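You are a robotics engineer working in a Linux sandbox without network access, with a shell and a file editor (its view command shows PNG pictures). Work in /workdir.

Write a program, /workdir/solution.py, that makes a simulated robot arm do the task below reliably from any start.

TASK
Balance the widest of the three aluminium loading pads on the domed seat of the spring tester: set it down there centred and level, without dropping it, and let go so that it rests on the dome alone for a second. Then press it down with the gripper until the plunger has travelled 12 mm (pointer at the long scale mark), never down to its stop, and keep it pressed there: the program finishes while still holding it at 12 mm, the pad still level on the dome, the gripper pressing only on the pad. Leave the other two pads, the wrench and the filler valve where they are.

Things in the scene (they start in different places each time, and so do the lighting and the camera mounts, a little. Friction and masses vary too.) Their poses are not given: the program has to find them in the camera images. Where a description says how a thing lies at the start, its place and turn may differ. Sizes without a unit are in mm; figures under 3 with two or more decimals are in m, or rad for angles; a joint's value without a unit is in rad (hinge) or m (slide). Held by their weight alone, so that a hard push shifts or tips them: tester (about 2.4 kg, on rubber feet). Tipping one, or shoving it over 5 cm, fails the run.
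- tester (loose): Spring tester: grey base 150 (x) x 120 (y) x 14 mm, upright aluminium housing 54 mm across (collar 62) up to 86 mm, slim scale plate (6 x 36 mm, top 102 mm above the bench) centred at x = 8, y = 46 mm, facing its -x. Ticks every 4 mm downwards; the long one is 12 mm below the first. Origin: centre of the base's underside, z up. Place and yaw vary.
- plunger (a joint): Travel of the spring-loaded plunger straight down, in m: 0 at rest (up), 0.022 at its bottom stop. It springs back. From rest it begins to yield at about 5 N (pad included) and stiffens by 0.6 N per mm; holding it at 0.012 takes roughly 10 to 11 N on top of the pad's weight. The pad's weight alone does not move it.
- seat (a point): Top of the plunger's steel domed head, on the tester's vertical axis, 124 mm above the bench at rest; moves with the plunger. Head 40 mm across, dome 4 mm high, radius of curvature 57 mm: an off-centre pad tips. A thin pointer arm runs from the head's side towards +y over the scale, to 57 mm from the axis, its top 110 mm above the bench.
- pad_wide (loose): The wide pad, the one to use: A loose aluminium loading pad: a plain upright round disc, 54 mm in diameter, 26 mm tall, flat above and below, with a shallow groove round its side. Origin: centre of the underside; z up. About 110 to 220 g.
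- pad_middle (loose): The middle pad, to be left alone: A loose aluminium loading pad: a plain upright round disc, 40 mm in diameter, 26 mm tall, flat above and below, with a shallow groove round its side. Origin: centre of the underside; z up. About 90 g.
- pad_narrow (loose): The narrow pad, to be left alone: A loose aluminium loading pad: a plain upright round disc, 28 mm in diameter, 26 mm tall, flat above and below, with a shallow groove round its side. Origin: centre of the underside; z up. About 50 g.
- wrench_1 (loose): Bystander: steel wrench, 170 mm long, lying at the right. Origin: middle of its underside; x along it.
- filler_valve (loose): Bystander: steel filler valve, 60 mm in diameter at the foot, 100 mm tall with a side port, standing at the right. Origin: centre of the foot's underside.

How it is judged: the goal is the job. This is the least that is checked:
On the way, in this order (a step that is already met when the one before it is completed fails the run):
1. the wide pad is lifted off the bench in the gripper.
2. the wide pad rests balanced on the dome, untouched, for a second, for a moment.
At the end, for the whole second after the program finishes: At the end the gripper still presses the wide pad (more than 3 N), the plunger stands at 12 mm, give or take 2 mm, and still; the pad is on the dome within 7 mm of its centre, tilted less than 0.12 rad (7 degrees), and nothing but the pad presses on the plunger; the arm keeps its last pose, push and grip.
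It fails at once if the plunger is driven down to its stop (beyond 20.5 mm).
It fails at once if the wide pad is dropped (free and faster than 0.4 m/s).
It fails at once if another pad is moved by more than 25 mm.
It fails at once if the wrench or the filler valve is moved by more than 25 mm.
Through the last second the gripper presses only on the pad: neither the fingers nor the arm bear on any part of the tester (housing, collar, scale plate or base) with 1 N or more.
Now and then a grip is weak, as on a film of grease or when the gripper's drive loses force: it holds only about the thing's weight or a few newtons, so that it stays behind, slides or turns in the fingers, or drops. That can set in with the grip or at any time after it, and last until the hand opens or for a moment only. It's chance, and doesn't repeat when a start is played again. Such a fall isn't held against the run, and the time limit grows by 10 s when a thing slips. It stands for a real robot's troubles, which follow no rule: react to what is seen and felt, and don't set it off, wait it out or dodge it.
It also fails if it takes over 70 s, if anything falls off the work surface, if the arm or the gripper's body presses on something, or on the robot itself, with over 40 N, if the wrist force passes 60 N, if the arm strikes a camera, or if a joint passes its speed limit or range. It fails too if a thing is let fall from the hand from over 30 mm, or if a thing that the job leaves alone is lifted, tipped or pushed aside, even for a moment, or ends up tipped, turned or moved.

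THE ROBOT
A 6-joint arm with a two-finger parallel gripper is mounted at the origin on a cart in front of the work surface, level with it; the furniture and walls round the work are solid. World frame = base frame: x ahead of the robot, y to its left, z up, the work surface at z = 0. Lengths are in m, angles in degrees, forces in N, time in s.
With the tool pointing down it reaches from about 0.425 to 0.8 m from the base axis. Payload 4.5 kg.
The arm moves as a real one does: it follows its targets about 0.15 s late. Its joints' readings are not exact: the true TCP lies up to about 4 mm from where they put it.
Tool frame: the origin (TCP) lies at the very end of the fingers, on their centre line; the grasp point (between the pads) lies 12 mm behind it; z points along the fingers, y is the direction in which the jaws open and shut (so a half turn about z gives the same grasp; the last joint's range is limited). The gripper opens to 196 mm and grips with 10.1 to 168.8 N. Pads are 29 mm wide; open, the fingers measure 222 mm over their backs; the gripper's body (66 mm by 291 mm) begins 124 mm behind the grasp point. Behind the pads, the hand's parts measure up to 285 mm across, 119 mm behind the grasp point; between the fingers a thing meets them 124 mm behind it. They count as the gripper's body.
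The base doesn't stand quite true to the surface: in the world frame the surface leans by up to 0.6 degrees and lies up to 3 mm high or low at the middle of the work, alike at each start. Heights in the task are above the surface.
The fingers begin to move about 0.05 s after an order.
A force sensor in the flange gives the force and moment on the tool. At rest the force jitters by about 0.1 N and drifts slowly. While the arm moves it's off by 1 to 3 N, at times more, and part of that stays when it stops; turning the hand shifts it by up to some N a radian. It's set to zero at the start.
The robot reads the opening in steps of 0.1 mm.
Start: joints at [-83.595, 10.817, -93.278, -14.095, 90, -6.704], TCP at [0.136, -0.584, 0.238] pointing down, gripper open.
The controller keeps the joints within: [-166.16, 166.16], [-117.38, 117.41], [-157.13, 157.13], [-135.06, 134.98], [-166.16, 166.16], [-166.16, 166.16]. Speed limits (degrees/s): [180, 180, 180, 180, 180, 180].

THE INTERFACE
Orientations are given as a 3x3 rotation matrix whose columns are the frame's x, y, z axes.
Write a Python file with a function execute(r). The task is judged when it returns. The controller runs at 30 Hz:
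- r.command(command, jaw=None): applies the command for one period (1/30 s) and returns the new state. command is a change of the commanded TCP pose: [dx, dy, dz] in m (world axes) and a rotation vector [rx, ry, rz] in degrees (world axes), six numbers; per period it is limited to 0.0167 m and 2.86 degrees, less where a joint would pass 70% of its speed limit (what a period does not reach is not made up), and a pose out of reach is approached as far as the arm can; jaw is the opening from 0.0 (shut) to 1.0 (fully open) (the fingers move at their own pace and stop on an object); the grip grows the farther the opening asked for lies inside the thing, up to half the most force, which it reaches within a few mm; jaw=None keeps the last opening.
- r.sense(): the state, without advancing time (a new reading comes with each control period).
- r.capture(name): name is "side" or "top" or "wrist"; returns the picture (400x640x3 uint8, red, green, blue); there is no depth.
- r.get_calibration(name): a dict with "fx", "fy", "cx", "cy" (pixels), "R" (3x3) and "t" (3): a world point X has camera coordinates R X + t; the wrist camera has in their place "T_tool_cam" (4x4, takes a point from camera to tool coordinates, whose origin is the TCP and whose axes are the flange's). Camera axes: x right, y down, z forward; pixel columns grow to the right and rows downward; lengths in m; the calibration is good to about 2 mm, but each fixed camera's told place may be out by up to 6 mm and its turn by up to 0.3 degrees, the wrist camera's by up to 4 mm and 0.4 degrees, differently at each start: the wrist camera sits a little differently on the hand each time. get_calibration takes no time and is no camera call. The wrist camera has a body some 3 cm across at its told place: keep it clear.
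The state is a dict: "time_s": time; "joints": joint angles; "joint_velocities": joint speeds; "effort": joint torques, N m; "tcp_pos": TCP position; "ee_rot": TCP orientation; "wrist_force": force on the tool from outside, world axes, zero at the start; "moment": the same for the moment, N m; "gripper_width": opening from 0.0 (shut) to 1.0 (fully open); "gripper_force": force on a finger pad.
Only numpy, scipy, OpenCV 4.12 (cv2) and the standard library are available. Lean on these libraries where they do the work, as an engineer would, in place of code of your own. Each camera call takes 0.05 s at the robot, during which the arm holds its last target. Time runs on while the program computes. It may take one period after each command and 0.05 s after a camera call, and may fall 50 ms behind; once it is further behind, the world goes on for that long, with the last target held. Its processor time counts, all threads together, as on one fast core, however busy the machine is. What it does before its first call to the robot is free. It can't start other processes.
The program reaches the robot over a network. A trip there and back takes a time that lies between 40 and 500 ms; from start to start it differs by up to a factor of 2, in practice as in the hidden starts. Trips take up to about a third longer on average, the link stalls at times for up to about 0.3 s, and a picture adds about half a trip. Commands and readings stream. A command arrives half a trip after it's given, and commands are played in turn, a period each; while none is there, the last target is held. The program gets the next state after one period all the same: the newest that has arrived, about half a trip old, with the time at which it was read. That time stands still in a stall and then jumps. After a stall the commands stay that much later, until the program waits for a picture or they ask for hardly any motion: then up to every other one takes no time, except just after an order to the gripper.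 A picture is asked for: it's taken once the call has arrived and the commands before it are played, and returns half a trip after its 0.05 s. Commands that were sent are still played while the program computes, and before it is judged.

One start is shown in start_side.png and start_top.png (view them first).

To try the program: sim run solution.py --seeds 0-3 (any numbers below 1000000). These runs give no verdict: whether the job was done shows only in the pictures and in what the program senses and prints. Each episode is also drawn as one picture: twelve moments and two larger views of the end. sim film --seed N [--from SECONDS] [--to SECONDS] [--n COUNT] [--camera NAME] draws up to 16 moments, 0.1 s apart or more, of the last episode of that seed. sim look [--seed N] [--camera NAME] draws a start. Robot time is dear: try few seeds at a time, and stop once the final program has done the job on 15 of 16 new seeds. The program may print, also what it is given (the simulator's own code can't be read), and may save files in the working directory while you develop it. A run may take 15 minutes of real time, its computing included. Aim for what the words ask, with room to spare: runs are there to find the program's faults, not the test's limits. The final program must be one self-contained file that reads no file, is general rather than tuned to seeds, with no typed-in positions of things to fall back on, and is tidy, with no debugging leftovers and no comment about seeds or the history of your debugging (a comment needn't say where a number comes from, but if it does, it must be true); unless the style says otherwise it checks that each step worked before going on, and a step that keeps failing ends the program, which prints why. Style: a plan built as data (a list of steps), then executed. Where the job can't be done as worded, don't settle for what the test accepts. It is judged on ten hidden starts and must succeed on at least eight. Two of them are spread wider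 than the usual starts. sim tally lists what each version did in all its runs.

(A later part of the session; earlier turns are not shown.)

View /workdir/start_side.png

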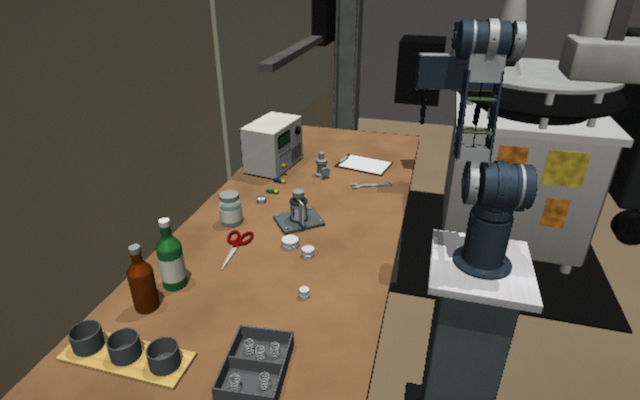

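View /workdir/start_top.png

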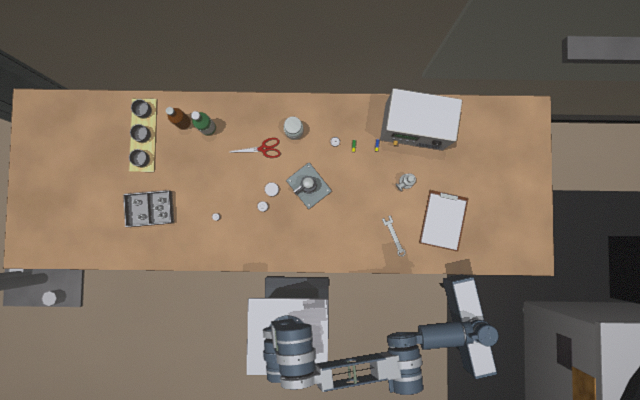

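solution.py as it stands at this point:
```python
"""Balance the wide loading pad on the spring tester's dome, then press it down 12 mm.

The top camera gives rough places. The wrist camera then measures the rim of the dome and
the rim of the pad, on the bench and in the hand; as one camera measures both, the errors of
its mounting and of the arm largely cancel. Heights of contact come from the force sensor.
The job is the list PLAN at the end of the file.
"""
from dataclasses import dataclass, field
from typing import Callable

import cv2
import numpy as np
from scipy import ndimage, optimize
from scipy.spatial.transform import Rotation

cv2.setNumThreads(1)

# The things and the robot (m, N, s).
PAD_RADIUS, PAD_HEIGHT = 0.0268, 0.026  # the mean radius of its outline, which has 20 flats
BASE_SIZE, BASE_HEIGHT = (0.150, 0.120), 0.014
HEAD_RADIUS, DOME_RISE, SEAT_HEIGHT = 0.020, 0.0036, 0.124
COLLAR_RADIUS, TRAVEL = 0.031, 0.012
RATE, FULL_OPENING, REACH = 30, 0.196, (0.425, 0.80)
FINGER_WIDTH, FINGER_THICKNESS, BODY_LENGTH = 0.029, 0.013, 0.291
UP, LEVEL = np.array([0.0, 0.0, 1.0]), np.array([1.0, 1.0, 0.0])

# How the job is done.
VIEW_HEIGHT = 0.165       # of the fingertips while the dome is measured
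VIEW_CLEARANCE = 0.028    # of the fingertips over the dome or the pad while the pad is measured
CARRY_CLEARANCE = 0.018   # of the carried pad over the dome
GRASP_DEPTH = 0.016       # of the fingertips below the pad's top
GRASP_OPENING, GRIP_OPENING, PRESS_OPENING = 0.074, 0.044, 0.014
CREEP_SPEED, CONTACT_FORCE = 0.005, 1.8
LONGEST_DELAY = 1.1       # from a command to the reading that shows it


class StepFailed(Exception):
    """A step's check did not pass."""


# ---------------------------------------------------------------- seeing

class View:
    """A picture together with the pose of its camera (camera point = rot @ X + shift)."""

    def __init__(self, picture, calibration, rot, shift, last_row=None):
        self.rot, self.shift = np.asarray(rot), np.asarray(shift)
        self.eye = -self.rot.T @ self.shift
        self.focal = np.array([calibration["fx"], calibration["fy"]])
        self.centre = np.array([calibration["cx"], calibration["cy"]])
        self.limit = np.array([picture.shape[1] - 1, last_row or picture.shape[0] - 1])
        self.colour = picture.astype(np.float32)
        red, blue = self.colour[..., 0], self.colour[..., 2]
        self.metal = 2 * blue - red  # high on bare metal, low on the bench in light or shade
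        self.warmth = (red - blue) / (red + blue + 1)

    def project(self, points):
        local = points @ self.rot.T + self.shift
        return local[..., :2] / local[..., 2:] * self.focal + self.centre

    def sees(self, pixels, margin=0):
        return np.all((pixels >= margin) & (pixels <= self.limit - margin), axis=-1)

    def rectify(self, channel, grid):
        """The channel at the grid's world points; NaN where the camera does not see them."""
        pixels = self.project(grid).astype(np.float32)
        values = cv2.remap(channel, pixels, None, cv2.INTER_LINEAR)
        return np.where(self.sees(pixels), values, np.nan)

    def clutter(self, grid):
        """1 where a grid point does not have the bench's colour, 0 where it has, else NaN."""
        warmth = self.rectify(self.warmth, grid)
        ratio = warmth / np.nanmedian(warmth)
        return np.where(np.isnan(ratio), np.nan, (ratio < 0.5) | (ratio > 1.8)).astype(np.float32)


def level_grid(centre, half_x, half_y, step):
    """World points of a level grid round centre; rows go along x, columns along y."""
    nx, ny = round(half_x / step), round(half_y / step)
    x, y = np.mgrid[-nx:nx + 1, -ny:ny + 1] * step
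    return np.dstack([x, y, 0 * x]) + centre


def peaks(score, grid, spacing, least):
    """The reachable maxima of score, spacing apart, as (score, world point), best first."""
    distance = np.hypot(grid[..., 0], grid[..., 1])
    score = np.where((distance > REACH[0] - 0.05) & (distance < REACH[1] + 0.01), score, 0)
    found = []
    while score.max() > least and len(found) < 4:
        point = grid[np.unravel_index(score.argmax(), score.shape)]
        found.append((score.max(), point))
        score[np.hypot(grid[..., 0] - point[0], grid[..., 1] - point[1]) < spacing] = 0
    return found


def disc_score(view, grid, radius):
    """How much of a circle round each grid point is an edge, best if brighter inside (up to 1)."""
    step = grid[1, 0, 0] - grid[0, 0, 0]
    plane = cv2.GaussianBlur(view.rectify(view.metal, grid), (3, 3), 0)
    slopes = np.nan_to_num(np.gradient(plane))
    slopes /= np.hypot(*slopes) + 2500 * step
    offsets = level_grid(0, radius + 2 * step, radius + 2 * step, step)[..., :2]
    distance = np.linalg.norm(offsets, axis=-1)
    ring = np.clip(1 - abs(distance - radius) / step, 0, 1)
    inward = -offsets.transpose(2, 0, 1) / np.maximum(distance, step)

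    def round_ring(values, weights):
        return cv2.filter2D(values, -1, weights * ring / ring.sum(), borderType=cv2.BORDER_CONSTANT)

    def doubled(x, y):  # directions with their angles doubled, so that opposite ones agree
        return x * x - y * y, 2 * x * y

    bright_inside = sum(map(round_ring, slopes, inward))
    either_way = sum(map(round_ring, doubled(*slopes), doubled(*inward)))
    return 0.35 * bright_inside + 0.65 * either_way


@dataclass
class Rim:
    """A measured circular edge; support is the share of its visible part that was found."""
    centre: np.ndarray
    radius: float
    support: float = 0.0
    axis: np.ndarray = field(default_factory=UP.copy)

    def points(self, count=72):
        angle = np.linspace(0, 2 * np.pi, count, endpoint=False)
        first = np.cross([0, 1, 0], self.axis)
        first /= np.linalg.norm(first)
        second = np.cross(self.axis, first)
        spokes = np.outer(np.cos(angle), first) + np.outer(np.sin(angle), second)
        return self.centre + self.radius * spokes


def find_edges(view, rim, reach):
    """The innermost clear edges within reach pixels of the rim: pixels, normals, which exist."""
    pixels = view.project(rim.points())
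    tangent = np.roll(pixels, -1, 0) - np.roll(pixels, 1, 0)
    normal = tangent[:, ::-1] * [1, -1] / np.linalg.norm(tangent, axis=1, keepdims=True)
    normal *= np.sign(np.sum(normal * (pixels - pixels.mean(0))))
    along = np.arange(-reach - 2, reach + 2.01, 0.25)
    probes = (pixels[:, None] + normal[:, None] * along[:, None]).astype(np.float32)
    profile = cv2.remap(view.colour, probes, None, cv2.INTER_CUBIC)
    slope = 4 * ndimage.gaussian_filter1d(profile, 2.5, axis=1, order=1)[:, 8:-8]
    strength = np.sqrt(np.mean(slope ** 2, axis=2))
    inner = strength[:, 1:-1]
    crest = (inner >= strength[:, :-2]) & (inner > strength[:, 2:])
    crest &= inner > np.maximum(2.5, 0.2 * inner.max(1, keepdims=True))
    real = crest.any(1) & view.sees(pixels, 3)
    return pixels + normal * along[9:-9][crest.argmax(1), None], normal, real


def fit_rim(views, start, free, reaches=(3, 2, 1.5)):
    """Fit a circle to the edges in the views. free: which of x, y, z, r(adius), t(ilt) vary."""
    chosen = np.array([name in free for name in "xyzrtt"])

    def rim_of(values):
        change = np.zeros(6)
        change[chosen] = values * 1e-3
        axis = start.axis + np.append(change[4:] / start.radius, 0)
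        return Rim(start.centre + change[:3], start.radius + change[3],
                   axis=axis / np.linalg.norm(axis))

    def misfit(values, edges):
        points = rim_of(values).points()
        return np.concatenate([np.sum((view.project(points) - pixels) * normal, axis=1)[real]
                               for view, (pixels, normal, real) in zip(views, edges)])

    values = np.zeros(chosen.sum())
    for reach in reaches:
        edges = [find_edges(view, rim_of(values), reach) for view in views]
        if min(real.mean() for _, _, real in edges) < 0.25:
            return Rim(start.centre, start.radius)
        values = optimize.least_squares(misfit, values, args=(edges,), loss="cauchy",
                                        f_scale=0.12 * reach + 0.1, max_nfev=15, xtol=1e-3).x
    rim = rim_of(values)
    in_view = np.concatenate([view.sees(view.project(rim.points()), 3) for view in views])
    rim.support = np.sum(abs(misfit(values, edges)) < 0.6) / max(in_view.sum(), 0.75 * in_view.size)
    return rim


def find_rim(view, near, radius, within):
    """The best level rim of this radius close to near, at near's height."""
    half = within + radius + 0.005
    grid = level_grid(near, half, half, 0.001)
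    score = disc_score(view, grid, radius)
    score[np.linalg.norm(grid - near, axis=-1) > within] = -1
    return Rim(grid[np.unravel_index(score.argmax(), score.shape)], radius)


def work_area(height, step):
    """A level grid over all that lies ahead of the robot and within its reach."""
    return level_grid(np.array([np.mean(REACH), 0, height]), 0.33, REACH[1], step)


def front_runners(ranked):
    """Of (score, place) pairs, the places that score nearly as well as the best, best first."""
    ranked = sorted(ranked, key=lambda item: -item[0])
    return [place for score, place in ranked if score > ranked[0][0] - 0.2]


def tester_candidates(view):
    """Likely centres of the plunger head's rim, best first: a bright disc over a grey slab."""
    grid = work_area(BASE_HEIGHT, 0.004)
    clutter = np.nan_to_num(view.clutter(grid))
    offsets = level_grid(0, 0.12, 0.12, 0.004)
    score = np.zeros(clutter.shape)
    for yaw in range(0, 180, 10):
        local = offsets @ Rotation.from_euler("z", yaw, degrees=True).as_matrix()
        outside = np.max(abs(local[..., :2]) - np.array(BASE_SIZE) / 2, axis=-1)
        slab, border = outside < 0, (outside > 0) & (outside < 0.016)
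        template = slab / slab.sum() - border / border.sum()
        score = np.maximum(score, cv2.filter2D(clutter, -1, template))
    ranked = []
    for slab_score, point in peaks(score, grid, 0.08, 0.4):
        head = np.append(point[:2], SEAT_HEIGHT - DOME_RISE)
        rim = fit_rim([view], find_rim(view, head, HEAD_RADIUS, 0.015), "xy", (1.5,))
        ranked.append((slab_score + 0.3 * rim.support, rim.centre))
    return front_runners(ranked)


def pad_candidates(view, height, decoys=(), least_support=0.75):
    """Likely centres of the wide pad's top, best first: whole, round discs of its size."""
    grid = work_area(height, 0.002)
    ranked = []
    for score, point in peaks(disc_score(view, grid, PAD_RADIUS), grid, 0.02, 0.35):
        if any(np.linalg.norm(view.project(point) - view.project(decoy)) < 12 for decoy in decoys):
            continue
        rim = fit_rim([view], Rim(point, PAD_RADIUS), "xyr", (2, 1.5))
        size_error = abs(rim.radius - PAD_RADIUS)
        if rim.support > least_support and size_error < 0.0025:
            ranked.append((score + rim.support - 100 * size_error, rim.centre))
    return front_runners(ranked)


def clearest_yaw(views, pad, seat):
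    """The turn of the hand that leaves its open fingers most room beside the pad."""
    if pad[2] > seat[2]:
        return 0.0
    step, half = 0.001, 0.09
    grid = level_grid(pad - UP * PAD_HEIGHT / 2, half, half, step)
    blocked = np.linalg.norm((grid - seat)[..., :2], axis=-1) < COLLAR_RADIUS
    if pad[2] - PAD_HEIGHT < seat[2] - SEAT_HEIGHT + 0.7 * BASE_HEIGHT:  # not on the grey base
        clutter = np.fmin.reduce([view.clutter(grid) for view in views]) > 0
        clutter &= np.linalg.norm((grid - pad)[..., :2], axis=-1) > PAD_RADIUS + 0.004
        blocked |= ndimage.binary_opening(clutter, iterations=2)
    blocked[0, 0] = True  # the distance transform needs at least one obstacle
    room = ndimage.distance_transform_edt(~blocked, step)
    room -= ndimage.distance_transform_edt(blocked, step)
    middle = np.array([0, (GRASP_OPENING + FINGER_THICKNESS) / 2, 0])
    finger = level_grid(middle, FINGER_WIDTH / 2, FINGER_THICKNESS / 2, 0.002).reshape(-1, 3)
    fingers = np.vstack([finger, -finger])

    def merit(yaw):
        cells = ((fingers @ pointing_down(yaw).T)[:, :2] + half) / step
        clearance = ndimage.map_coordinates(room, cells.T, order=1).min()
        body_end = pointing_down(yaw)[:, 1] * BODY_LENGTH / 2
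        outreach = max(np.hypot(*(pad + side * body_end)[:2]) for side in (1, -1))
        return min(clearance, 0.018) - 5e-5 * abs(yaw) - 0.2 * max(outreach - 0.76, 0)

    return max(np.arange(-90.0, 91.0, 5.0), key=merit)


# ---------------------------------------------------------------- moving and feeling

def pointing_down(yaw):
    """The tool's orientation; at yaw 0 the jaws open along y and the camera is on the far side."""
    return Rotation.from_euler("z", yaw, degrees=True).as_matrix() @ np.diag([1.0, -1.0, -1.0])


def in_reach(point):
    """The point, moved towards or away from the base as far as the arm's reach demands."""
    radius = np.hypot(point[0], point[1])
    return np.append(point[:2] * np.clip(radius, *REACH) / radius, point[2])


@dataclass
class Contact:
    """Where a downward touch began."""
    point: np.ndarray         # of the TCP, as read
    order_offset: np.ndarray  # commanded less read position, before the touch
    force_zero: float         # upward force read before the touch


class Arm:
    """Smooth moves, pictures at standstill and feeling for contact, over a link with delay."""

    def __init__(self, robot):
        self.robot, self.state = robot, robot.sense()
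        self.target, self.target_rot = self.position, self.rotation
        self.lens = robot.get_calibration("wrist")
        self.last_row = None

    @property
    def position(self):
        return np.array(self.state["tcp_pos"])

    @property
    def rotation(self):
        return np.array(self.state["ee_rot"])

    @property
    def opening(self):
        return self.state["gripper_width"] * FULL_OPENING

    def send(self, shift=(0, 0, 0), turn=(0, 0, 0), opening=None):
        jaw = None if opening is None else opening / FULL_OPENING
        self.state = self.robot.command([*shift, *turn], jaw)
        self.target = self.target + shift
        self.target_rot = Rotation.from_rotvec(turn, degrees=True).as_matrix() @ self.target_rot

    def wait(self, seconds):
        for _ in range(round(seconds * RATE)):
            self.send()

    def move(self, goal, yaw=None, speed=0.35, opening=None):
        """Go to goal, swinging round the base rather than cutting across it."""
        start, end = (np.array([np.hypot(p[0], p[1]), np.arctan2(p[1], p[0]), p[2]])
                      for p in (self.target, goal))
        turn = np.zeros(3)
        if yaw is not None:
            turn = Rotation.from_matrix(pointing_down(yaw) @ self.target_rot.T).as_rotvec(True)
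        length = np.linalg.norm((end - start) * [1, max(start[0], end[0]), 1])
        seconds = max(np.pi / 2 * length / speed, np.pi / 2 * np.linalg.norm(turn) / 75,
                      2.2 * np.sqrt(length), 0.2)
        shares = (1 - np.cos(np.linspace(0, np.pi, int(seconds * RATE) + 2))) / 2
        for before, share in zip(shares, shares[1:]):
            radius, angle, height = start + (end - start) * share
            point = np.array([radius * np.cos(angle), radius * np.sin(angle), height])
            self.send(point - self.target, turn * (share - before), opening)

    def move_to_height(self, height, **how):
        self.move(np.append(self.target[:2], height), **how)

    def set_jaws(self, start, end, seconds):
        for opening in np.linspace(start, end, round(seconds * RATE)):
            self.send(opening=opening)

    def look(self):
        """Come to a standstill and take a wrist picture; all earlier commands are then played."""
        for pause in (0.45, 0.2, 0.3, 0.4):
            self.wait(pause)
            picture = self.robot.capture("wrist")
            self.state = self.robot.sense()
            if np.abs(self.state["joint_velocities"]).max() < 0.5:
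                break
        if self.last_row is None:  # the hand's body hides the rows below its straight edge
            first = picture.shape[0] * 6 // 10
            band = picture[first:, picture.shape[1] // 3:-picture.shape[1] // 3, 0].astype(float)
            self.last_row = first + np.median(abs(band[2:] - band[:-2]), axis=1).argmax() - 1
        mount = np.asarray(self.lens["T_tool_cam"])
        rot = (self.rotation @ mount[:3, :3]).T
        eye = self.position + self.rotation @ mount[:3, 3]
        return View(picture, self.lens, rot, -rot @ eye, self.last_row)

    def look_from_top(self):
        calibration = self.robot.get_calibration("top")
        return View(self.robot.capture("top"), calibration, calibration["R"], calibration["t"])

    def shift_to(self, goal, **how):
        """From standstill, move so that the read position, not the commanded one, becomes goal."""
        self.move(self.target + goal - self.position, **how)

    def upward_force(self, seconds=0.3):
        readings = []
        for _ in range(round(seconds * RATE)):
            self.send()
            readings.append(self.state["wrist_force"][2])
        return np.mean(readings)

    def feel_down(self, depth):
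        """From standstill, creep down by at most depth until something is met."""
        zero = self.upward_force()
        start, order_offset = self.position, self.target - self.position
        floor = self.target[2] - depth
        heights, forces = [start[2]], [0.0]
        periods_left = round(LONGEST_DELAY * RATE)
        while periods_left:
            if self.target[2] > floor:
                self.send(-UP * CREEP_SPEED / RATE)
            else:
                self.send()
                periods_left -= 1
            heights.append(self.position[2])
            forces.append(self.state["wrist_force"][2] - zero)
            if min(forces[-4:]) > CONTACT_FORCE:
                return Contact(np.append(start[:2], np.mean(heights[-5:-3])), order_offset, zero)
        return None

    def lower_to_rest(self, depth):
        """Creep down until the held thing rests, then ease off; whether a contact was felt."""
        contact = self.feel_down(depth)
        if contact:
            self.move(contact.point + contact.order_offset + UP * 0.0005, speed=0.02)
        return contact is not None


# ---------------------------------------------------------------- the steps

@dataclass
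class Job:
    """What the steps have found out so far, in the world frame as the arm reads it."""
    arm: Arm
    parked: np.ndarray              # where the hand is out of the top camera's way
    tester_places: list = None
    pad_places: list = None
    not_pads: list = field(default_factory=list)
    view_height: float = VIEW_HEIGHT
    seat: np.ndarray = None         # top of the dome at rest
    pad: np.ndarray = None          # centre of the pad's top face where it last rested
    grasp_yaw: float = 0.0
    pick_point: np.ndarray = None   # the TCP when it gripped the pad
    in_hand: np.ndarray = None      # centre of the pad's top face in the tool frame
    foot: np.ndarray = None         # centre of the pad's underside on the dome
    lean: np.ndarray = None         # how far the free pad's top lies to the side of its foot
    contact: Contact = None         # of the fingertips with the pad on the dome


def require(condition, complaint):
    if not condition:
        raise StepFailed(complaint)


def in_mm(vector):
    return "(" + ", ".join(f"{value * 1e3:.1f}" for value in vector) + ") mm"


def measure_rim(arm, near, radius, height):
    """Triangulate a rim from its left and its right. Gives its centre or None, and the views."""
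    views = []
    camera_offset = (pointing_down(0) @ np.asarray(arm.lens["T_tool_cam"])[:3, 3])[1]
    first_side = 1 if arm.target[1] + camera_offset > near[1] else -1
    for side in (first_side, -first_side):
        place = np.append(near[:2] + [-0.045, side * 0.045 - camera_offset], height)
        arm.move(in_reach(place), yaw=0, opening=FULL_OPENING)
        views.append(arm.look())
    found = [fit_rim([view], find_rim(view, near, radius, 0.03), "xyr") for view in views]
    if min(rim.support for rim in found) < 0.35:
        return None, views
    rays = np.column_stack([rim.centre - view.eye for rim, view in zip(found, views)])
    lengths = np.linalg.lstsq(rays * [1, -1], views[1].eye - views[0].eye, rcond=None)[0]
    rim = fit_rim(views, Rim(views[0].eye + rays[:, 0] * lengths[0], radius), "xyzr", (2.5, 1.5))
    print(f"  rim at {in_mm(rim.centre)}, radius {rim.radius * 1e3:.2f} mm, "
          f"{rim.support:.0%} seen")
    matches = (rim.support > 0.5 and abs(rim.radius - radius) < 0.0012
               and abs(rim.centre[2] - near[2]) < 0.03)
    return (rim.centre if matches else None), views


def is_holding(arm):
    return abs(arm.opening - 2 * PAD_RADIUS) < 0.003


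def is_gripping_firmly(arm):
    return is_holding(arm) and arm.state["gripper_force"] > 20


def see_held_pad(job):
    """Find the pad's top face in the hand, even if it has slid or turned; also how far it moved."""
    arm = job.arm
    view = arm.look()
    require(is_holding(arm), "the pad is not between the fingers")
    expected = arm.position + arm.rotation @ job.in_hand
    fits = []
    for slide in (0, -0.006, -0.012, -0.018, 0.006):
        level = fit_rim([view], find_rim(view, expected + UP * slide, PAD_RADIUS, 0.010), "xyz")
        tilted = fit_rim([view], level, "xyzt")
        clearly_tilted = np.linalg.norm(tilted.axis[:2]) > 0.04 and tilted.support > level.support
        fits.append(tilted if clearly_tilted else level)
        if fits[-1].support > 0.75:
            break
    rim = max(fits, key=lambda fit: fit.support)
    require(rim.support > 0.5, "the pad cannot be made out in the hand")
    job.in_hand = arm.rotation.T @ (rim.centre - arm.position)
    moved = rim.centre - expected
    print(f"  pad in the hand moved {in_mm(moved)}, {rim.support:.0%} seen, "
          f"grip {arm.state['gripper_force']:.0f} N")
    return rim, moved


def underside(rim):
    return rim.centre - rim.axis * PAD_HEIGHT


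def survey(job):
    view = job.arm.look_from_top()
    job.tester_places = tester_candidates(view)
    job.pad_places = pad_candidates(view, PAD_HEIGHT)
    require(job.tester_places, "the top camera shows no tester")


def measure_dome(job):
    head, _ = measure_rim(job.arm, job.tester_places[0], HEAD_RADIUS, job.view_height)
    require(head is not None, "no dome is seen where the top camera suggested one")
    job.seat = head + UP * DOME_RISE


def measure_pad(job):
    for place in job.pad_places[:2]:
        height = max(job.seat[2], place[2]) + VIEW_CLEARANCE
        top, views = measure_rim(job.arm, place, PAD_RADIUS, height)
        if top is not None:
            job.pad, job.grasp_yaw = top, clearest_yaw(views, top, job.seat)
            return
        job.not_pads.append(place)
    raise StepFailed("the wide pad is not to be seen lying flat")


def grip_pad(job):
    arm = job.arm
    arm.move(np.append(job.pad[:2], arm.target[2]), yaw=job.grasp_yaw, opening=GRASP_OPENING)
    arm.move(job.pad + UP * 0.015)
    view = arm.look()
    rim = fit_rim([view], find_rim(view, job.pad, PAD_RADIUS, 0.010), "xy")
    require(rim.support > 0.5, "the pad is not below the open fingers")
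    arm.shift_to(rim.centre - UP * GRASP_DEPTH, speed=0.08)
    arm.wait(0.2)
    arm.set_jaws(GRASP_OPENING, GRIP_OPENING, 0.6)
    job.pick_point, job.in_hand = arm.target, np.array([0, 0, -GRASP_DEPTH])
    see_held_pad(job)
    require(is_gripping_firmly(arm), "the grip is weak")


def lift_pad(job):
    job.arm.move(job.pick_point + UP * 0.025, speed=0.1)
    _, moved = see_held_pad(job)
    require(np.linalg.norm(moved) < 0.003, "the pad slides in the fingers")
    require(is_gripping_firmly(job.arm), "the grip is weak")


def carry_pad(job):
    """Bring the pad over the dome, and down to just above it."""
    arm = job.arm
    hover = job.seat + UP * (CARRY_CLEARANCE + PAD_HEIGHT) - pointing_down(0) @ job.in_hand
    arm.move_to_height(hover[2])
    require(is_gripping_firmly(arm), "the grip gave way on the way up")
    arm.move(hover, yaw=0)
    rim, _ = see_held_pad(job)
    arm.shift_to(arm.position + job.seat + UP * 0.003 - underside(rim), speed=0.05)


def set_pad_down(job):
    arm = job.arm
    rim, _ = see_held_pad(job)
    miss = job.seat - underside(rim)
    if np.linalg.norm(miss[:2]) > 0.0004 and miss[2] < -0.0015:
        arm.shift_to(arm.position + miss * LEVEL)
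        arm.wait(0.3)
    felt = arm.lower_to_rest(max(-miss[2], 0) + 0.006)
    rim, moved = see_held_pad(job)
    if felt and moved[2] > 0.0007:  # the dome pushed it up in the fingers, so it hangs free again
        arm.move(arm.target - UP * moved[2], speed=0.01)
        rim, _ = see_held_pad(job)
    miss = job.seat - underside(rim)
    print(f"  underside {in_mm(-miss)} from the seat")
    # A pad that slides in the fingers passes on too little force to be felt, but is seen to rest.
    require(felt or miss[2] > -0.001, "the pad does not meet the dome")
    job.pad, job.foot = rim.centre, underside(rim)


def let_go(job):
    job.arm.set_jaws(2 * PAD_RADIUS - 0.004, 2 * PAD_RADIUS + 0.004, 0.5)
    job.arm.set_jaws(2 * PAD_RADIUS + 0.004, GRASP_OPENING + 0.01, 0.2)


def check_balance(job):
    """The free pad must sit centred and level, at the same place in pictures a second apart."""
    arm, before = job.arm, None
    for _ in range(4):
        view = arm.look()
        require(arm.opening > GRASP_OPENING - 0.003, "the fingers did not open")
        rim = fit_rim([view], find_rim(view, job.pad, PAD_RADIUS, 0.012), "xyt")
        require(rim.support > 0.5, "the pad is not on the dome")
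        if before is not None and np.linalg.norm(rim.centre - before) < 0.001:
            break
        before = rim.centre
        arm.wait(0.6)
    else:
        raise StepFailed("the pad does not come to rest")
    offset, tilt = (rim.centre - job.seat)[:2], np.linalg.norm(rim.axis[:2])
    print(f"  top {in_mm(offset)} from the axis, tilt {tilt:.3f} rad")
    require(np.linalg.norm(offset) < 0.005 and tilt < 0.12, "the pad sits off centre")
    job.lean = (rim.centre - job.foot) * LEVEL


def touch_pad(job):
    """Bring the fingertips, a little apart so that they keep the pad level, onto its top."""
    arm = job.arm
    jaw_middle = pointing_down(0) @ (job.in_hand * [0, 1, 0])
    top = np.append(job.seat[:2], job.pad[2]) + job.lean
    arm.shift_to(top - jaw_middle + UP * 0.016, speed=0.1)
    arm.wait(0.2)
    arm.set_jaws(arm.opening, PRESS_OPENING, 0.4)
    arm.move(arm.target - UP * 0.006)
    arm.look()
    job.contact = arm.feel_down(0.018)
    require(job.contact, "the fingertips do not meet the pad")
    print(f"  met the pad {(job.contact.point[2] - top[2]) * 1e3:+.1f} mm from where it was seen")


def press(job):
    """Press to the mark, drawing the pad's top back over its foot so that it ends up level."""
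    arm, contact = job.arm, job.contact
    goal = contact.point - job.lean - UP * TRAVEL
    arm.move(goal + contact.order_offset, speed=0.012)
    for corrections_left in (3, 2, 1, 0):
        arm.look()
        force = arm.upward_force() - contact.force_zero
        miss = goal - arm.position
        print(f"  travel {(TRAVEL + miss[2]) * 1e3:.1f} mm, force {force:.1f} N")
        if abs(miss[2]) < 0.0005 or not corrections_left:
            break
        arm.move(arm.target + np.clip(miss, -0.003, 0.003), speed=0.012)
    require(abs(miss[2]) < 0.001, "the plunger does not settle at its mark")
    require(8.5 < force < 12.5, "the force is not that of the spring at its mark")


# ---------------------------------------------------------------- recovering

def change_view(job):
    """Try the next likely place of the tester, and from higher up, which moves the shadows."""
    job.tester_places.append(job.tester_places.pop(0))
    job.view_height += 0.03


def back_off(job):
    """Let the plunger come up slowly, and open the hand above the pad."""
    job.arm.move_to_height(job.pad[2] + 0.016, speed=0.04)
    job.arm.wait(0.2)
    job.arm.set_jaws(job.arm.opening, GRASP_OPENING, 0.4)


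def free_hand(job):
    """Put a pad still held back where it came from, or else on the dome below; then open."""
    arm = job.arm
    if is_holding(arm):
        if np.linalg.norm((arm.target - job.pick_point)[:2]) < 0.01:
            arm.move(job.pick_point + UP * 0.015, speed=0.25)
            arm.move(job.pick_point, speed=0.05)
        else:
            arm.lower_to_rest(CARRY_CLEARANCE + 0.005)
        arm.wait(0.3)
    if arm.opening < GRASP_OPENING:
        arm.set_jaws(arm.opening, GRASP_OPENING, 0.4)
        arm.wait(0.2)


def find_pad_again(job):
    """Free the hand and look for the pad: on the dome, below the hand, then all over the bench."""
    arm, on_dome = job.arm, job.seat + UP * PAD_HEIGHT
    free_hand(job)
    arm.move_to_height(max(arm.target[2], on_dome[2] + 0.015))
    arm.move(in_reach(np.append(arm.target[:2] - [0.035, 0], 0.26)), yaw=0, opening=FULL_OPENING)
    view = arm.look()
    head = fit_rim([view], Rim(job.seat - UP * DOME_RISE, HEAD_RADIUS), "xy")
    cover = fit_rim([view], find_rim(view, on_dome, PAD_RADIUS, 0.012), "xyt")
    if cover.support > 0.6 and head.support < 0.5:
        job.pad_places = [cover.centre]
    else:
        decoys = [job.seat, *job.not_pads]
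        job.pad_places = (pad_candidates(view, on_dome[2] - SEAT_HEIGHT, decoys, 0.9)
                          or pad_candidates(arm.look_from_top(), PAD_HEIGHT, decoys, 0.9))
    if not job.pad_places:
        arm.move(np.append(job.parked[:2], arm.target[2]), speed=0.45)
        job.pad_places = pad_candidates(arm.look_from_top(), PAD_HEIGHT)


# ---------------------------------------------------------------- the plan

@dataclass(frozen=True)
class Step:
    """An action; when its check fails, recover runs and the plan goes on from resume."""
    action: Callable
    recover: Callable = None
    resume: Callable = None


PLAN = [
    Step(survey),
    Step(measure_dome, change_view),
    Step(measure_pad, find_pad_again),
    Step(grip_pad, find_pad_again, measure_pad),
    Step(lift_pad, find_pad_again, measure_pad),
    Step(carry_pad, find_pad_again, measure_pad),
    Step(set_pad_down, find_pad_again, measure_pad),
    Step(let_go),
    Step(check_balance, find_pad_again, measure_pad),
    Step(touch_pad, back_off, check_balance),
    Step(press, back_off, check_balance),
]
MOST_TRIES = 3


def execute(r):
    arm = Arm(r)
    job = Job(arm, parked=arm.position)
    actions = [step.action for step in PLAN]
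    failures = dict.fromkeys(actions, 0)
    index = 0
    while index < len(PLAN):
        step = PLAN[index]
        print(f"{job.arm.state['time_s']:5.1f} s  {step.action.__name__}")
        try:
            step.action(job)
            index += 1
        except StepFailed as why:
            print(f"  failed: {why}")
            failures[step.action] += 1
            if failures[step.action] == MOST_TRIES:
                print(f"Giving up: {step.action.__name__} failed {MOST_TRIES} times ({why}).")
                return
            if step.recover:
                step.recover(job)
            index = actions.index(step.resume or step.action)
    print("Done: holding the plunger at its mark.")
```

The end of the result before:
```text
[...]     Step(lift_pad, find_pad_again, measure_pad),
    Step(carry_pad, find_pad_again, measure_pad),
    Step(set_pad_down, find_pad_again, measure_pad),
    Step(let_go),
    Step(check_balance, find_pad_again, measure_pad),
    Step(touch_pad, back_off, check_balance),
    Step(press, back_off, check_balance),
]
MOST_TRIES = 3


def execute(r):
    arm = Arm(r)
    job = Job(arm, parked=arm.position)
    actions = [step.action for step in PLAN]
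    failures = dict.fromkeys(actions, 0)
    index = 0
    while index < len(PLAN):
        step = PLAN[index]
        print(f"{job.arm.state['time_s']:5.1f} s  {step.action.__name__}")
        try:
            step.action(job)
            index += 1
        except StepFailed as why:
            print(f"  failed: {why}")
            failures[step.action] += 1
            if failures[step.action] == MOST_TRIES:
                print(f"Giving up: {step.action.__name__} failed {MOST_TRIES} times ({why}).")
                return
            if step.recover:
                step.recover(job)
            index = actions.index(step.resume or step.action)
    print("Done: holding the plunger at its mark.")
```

```bash
cd /workdir; python3 - <<'E'
s=open('solution.py').read()
def rep(a,b):
    global s
    assert s.count(a)==1,(a,s.count(a)); s=s.replace(a,b)
rep('''    see_held_pad(job)
    require(is_gripping_firmly(arm), "the grip is weak")
''','''    job.pad = see_held_pad(job)[0].centre
    require(is_gripping_firmly(arm), "the grip is weak")
''')
rep('''def free_hand(job):''','''def put_back(job):
    """Lower the pad straight to where it was picked up, allowing for how far it has slid."""
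    arm = job.arm
    lifted = arm.target[2] - job.pick_point[2]
    if lifted < 0.002:
        return
    try:
        gap = see_held_pad(job)[0].centre[2] - job.pad[2]
    except StepFailed:
        gap = lifted - GRASP_DEPTH if is_holding(arm) else 0
    arm.move(arm.target - UP * np.clip(gap - 0.001, 0, lifted), speed=0.15)


def free_hand(job):''')
rep('''            arm.move(job.pick_point + UP * 0.015, speed=0.25)
            arm.move(job.pick_point, speed=0.05)
''','''            put_back(job)
''')
rep("PAD_RADIUS, PAD_HEIGHT = 0.0268, 0.026  # the mean radius of its outline, which has 20 flats","PAD_RADIUS, PAD_HEIGHT = 0.0268, 0.026  # its outline looks a little under 54 mm across")
open('solution.py','w').write(s)
E
cat > ends.py <<'E'
import sys,glob,cv2,numpy as np,os
o=[]
for s in sys.argv[1:]:
    I=cv2.imread(max(glob.glob(f'pics/film_*_{s}.png'),key=os.path.getmtime))
    t=np.hstack([I[795:1035,200:440],I[760:1000,720:1080]]).copy();cv2.putText(t,s,(4,20),0,.7,(0,0,255),2);o.append(t)
while len(o)%2:o.append(o[0]*0)
cv2.imwrite('d/z.png',np.vstack([np.hstack(o[i:i+2]) for i in range(0,len(o),2)]))
E
F='seed.*:|peaks|failed|Giving|Done|top \(|travel|met the|underside|moved.*[1-9]\.[0-9]\) mm|Error|Trace'
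sim run solution.py --seeds 300-303 | tee o1.txt | grep -E "$F"; sim run solution.py --seeds 304-307 | tee o2.txt | grep -E "$F"; python3 ends.py $(seq 300 307)
```

View /workdir/d/z.png

```text
seed 300: ran (33.62 s, 0.15 s of it while the program computed)
  peaks (forces smoothed over 0.04 s; joint_speed as a share of its limit): {'wrist_N': 10.44, 'joint_speed': 0.27}
      underside (-0.3, 0.1, -1.6) mm from the seat
      top (1.2, -0.6) mm from the axis, tilt 0.063 rad
      met the pad +0.4 mm from where it was seen
      travel 10.6 mm, force 9.5 N
      travel 12.3 mm, force 10.5 N
    Done: holding the plunger at its mark.
seed 301: ran (33.9 s, 0.17 s of it while the program computed)
  peaks (forces smoothed over 0.04 s; joint_speed as a share of its limit): {'wrist_N': 10.58, 'joint_speed': 0.34}
      pad in the hand moved (-0.1, 1.9, -1.0) mm, 94% seen, grip 84 N
      underside (-0.3, -0.1, -1.8) mm from the seat
      top (1.0, 0.5) mm from the axis, tilt 0.057 rad
      met the pad +2.1 mm from where it was seen
      travel 10.5 mm, force 9.7 N
      travel 12.4 mm, force 10.8 N
    Done: holding the plunger at its mark.
seed 302: ran (45.43 s, 0.37 s of it while the program computed)
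  peaks (forces smoothed over 0.04 s; joint_speed as a share of its limit): {'wrist_N': 11.04, 'joint_speed': 0.3}
      pad in the hand moved (-0.3, 0.3, -1.2) mm, 99% seen, grip 7 N
      failed: the grip is weak
      pad in the hand moved (-0.3, 0.3, -1.1) mm, 97% seen, grip 84 N
      underside (-0.4, 0.0, -1.8) mm from the seat
      top (1.5, -0.5) mm from the axis, tilt 0.068 rad
      met the pad +1.4 mm from where it was seen
      travel 10.7 mm, force 10.0 N
      travel 12.3 mm, force 10.6 N
    Done: holding the plunger at its mark.
seed 303: ran (34.78 s, 0.15 s of it while the program computed)
  peaks (forces smoothed over 0.04 s; joint_speed as a share of its limit): {'wrist_N': 10.72, 'joint_speed': 0.25}
      pad in the hand moved (-0.3, -1.4, -1.2) mm, 95% seen, grip 84 N
      underside (-0.4, 0.1, -1.0) mm from the seat
      top (1.5, 0.2) mm from the axis, tilt 0.070 rad
      met the pad +0.9 mm from where it was seen
      travel 10.4 mm, force 9.5 N
      travel 12.4 mm, force 10.8 N
    Done: holding the plunger at its mark.
seed 300 drawn, picture: /workdir/pics/film_24_300.png
seed 301 drawn, picture: /workdir/pics/film_24_301.png
seed 302 drawn, picture: /workdir/pics/film_24_302.png
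seed 303 drawn, picture: /workdir/pics/film_24_303.png
seed 304: ran (36.13 s, 0.2 s of it while the program computed)
  peaks (forces smoothed over 0.04 s; joint_speed as a share of its limit): {'wrist_N': 10.46, 'joint_speed': 0.23}
      underside (-0.5, -0.0, -1.9) mm from the seat
      top (0.7, -1.0) mm from the axis, tilt 0.056 rad
      met the pad +2.2 mm from where it was seen
      travel 10.5 mm, force 9.2 N
      travel 12.3 mm, force 10.5 N
    Done: holding the plunger at its mark.
seed 305: ran (35.18 s, 0.24 s of it while the program computed)
  peaks (forces smoothed over 0.04 s; joint_speed as a share of its limit): {'wrist_N': 10.2, 'joint_speed': 0.19}
      pad in the hand moved (-0.1, -0.5, -1.0) mm, 95% seen, grip 84 N
      underside (-0.4, 0.1, -1.7) mm from the seat
      top (0.9, -0.0) mm from the axis, tilt 0.051 rad
      met the pad +2.6 mm from where it was seen
      travel 10.8 mm, force 9.9 N
      travel 12.2 mm, force 10.5 N
    Done: holding the plunger at its mark.
seed 306: ran (34.81 s, 0.34 s of it while the program computed)
  peaks (forces smoothed over 0.04 s; joint_speed as a share of its limit): {'wrist_N': 11.07, 'joint_speed': 0.23}
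      pad in the hand moved (-0.2, -1.0, -1.2) mm, 96% seen, grip 84 N
      underside (-0.4, 0.1, -1.3) mm from the seat
      top (1.1, -0.8) mm from the axis, tilt 0.068 rad
      met the pad +1.4 mm from where it was seen
      travel 10.4 mm, force 9.4 N
      travel 12.3 mm, force 10.6 N
    Done: holding the plunger at its mark.
seed 307: ran (37.32 s, 0.27 s of it while the program computed)
  peaks (forces smoothed over 0.04 s; joint_speed as a share of its limit): {'wrist_N': 10.74, 'joint_speed': 0.26}
      underside (-0.3, -0.0, -1.5) mm from the seat
      top (1.6, 0.4) mm from the axis, tilt 0.069 rad
      met the pad +1.5 mm from where it was seen
      travel 10.5 mm, force 9.3 N
      travel 12.4 mm, force 10.3 N
    Done: holding the plunger at its mark.
seed 304 drawn, picture: /workdir/pics/film_28_304.png
seed 305 drawn, picture: /workdir/pics/film_28_305.png
seed 306 drawn, picture: /workdir/pics/film_28_306.png
seed 307 drawn, picture: /workdir/pics/film_28_307.png
```

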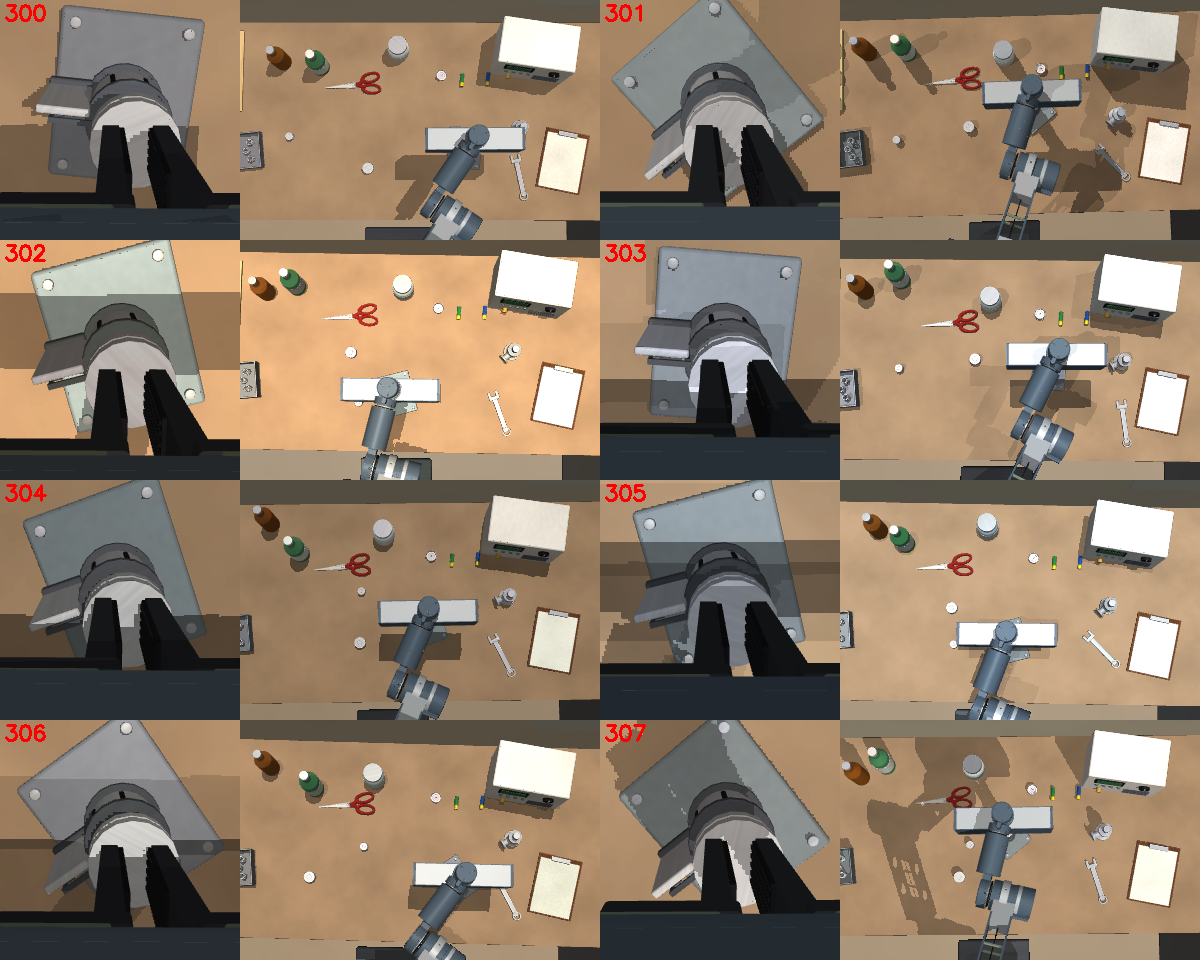

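```bash
cd /workdir; F='seed.*: |peaks|failed|Giving|Done|top \(|travel|met the|underside|moved.*[2-9]\.[0-9]\) mm|grip [0-7]?[0-9] N|Error|Trace'
sim run solution.py --seeds 308-311 | tee o3.txt | grep -E "$F"; sim run solution.py --seeds 312-315 | tee o4.txt | grep -E "$F"; python3 ends.py $(seq 308 315)
```

View /workdir/d/z.png

```text
seed 308: ran (33.99 s, 0.06 s of it while the program computed)
  peaks (forces smoothed over 0.04 s; joint_speed as a share of its limit): {'wrist_N': 10.47, 'joint_speed': 0.3}
      underside (-0.3, -0.0, -1.7) mm from the seat
      top (1.3, 0.8) mm from the axis, tilt 0.102 rad
      met the pad +0.7 mm from where it was seen
      travel 10.7 mm, force 9.8 N
      travel 12.2 mm, force 10.5 N
    Done: holding the plunger at its mark.
seed 309: ran (33.62 s, 0.1 s of it while the program computed)
  peaks (forces smoothed over 0.04 s; joint_speed as a share of its limit): {'wrist_N': 10.52, 'joint_speed': 0.25}
      underside (-0.2, -0.1, -0.9) mm from the seat
      top (0.6, -0.7) mm from the axis, tilt 0.056 rad
      met the pad +0.8 mm from where it was seen
      travel 10.8 mm, force 9.3 N
      travel 12.1 mm, force 10.0 N
    Done: holding the plunger at its mark.
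seed 310: ran (34.48 s, 0.12 s of it while the program computed)
  peaks (forces smoothed over 0.04 s; joint_speed as a share of its limit): {'wrist_N': 10.58, 'joint_speed': 0.26}
      underside (-0.4, 0.1, 0.2) mm from the seat
      top (1.0, -0.0) mm from the axis, tilt 0.048 rad
      met the pad +0.5 mm from where it was seen
      travel 10.6 mm, force 9.9 N
      travel 12.2 mm, force 10.7 N
    Done: holding the plunger at its mark.
seed 311: ran (35.07 s, 0.19 s of it while the program computed)
  peaks (forces smoothed over 0.04 s; joint_speed as a share of its limit): {'wrist_N': 10.8, 'joint_speed': 0.27}
      underside (-0.4, 0.1, -0.9) mm from the seat
      top (1.9, 0.2) mm from the axis, tilt 0.044 rad
      met the pad +3.5 mm from where it was seen
      travel 10.6 mm, force 9.8 N
      travel 12.3 mm, force 10.9 N
    Done: holding the plunger at its mark.
seed 308 drawn, picture: /workdir/pics/film_32_308.png
seed 309 drawn, picture: /workdir/pics/film_32_309.png
seed 310 drawn, picture: /workdir/pics/film_32_310.png
seed 311 drawn, picture: /workdir/pics/film_32_311.png
seed 312: ran (36.3 s, 0.27 s of it while the program computed)
  peaks (forces smoothed over 0.04 s; joint_speed as a share of its limit): {'wrist_N': 10.88, 'joint_speed': 0.24}
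      underside (-0.3, -0.1, -1.8) mm from the seat
      top (1.7, -0.5) mm from the axis, tilt 0.074 rad
      met the pad +0.5 mm from where it was seen
      travel 10.5 mm, force 9.8 N
      travel 12.4 mm, force 10.7 N
    Done: holding the plunger at its mark.
seed 313: ran (34.03 s, 0.19 s of it while the program computed)
  peaks (forces smoothed over 0.04 s; joint_speed as a share of its limit): {'wrist_N': 10.14, 'joint_speed': 0.27}
      underside (-0.3, 0.0, -1.2) mm from the seat
      top (0.6, 1.0) mm from the axis, tilt 0.057 rad
      met the pad -1.5 mm from where it was seen
      travel 11.0 mm, force 9.8 N
      travel 11.9 mm, force 9.9 N
    Done: holding the plunger at its mark.
seed 314: ran (34.92 s, 0.2 s of it while the program computed)
  peaks (forces smoothed over 0.04 s; joint_speed as a share of its limit): {'wrist_N': 10.9, 'joint_speed': 0.21}
      underside (-0.4, 0.0, -2.3) mm from the seat
      top (1.6, -0.1) mm from the axis, tilt 0.074 rad
      met the pad -1.0 mm from where it was seen
      travel 10.6 mm, force 9.9 N
      travel 12.3 mm, force 11.1 N
    Done: holding the plunger at its mark.
seed 315: ran (34.02 s, 0.19 s of it while the program computed)
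  peaks (forces smoothed over 0.04 s; joint_speed as a share of its limit): {'wrist_N': 10.89, 'joint_speed': 0.26}
      underside (-0.5, 0.0, -1.2) mm from the seat
      top (1.4, -1.2) mm from the axis, tilt 0.102 rad
      met the pad +0.5 mm from where it was seen
      travel 10.6 mm, force 10.0 N
      travel 12.2 mm, force 11.0 N
    Done: holding the plunger at its mark.
seed 312 drawn, picture: /workdir/pics/film_36_312.png
seed 313 drawn, picture: /workdir/pics/film_36_313.png
seed 314 drawn, picture: /workdir/pics/film_36_314.png
seed 315 drawn, picture: /workdir/pics/film_36_315.png
```

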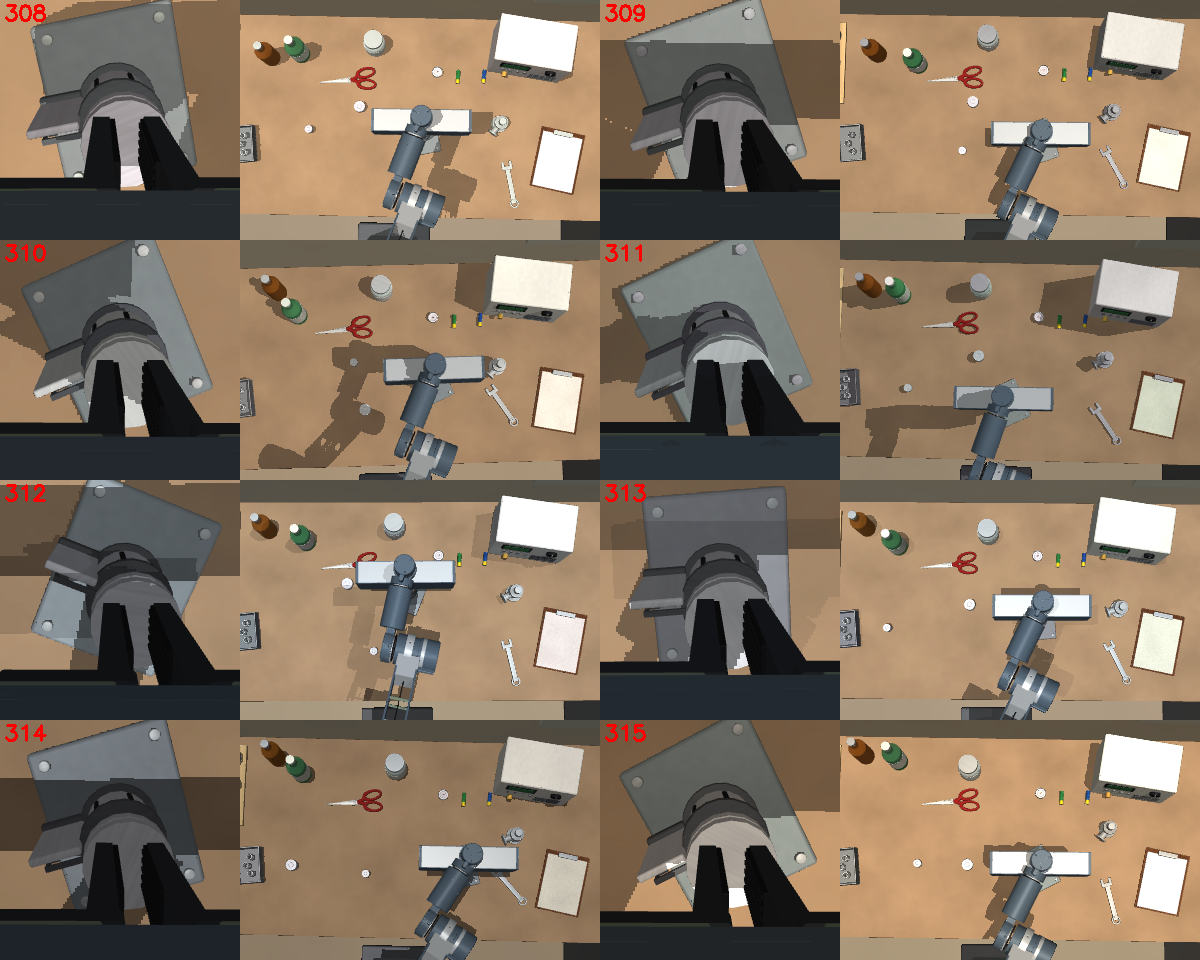

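```bash
cd /workdir; sim tally; rm -rf d __pycache__ dev.py exp.py rec.py probe.py vis.py t?.py off.py fin.py lg.py show.py ends.py o*.txt; ls; grep -n -i "seed\|debug\|open(" solution.py
```

```text
version 1, probe.py: 1 runs, on seeds 1; peak wrist force 1 N, highest fall 0 mm, largest shift of a thing to be left alone 0 mm
version 2, dev.py: 1 runs, on seeds 1; peak wrist force 10 N, highest fall 0 mm, largest shift of a thing to be left alone 0 mm
version 3, dev.py: 4 runs, on seeds 8-11; peak wrist force 11 N, highest fall 0 mm, largest shift of a thing to be left alone 0 mm
version 4, dev.py: 3 runs, on seeds 9-11; peak wrist force 11 N, highest fall 0 mm, largest shift of a thing to be left alone 0 mm
version 5, dev.py: 4 runs, on seeds 100-103; peak wrist force 11 N, highest fall 0 mm, largest shift of a thing to be left alone 0 mm
version 6, dev.py: 4 runs, on seeds 200-203; peak wrist force 11 N, highest fall 0 mm, largest shift of a thing to be left alone 0 mm
version 7, dev.py: 1 runs, on seeds 203; peak wrist force 11 N, highest fall 0 mm, largest shift of a thing to be left alone 0 mm
version 8, dev.py: 1 runs, on seeds 200; peak wrist force 11 N, highest fall 0 mm, largest shift of a thing to be left alone 0 mm
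version 9, dev.py: 1 runs, on seeds 203; peak wrist force 11 N, highest fall 0 mm, largest shift of a thing to be left alone 0 mm
version 10, solution.py as it stands: 16 runs, on seeds 300-315; peak wrist force 11 N, highest fall 0 mm, largest shift of a thing to be left alone 0 mm
pics
solution.py
start_side.png
start_top.png
```

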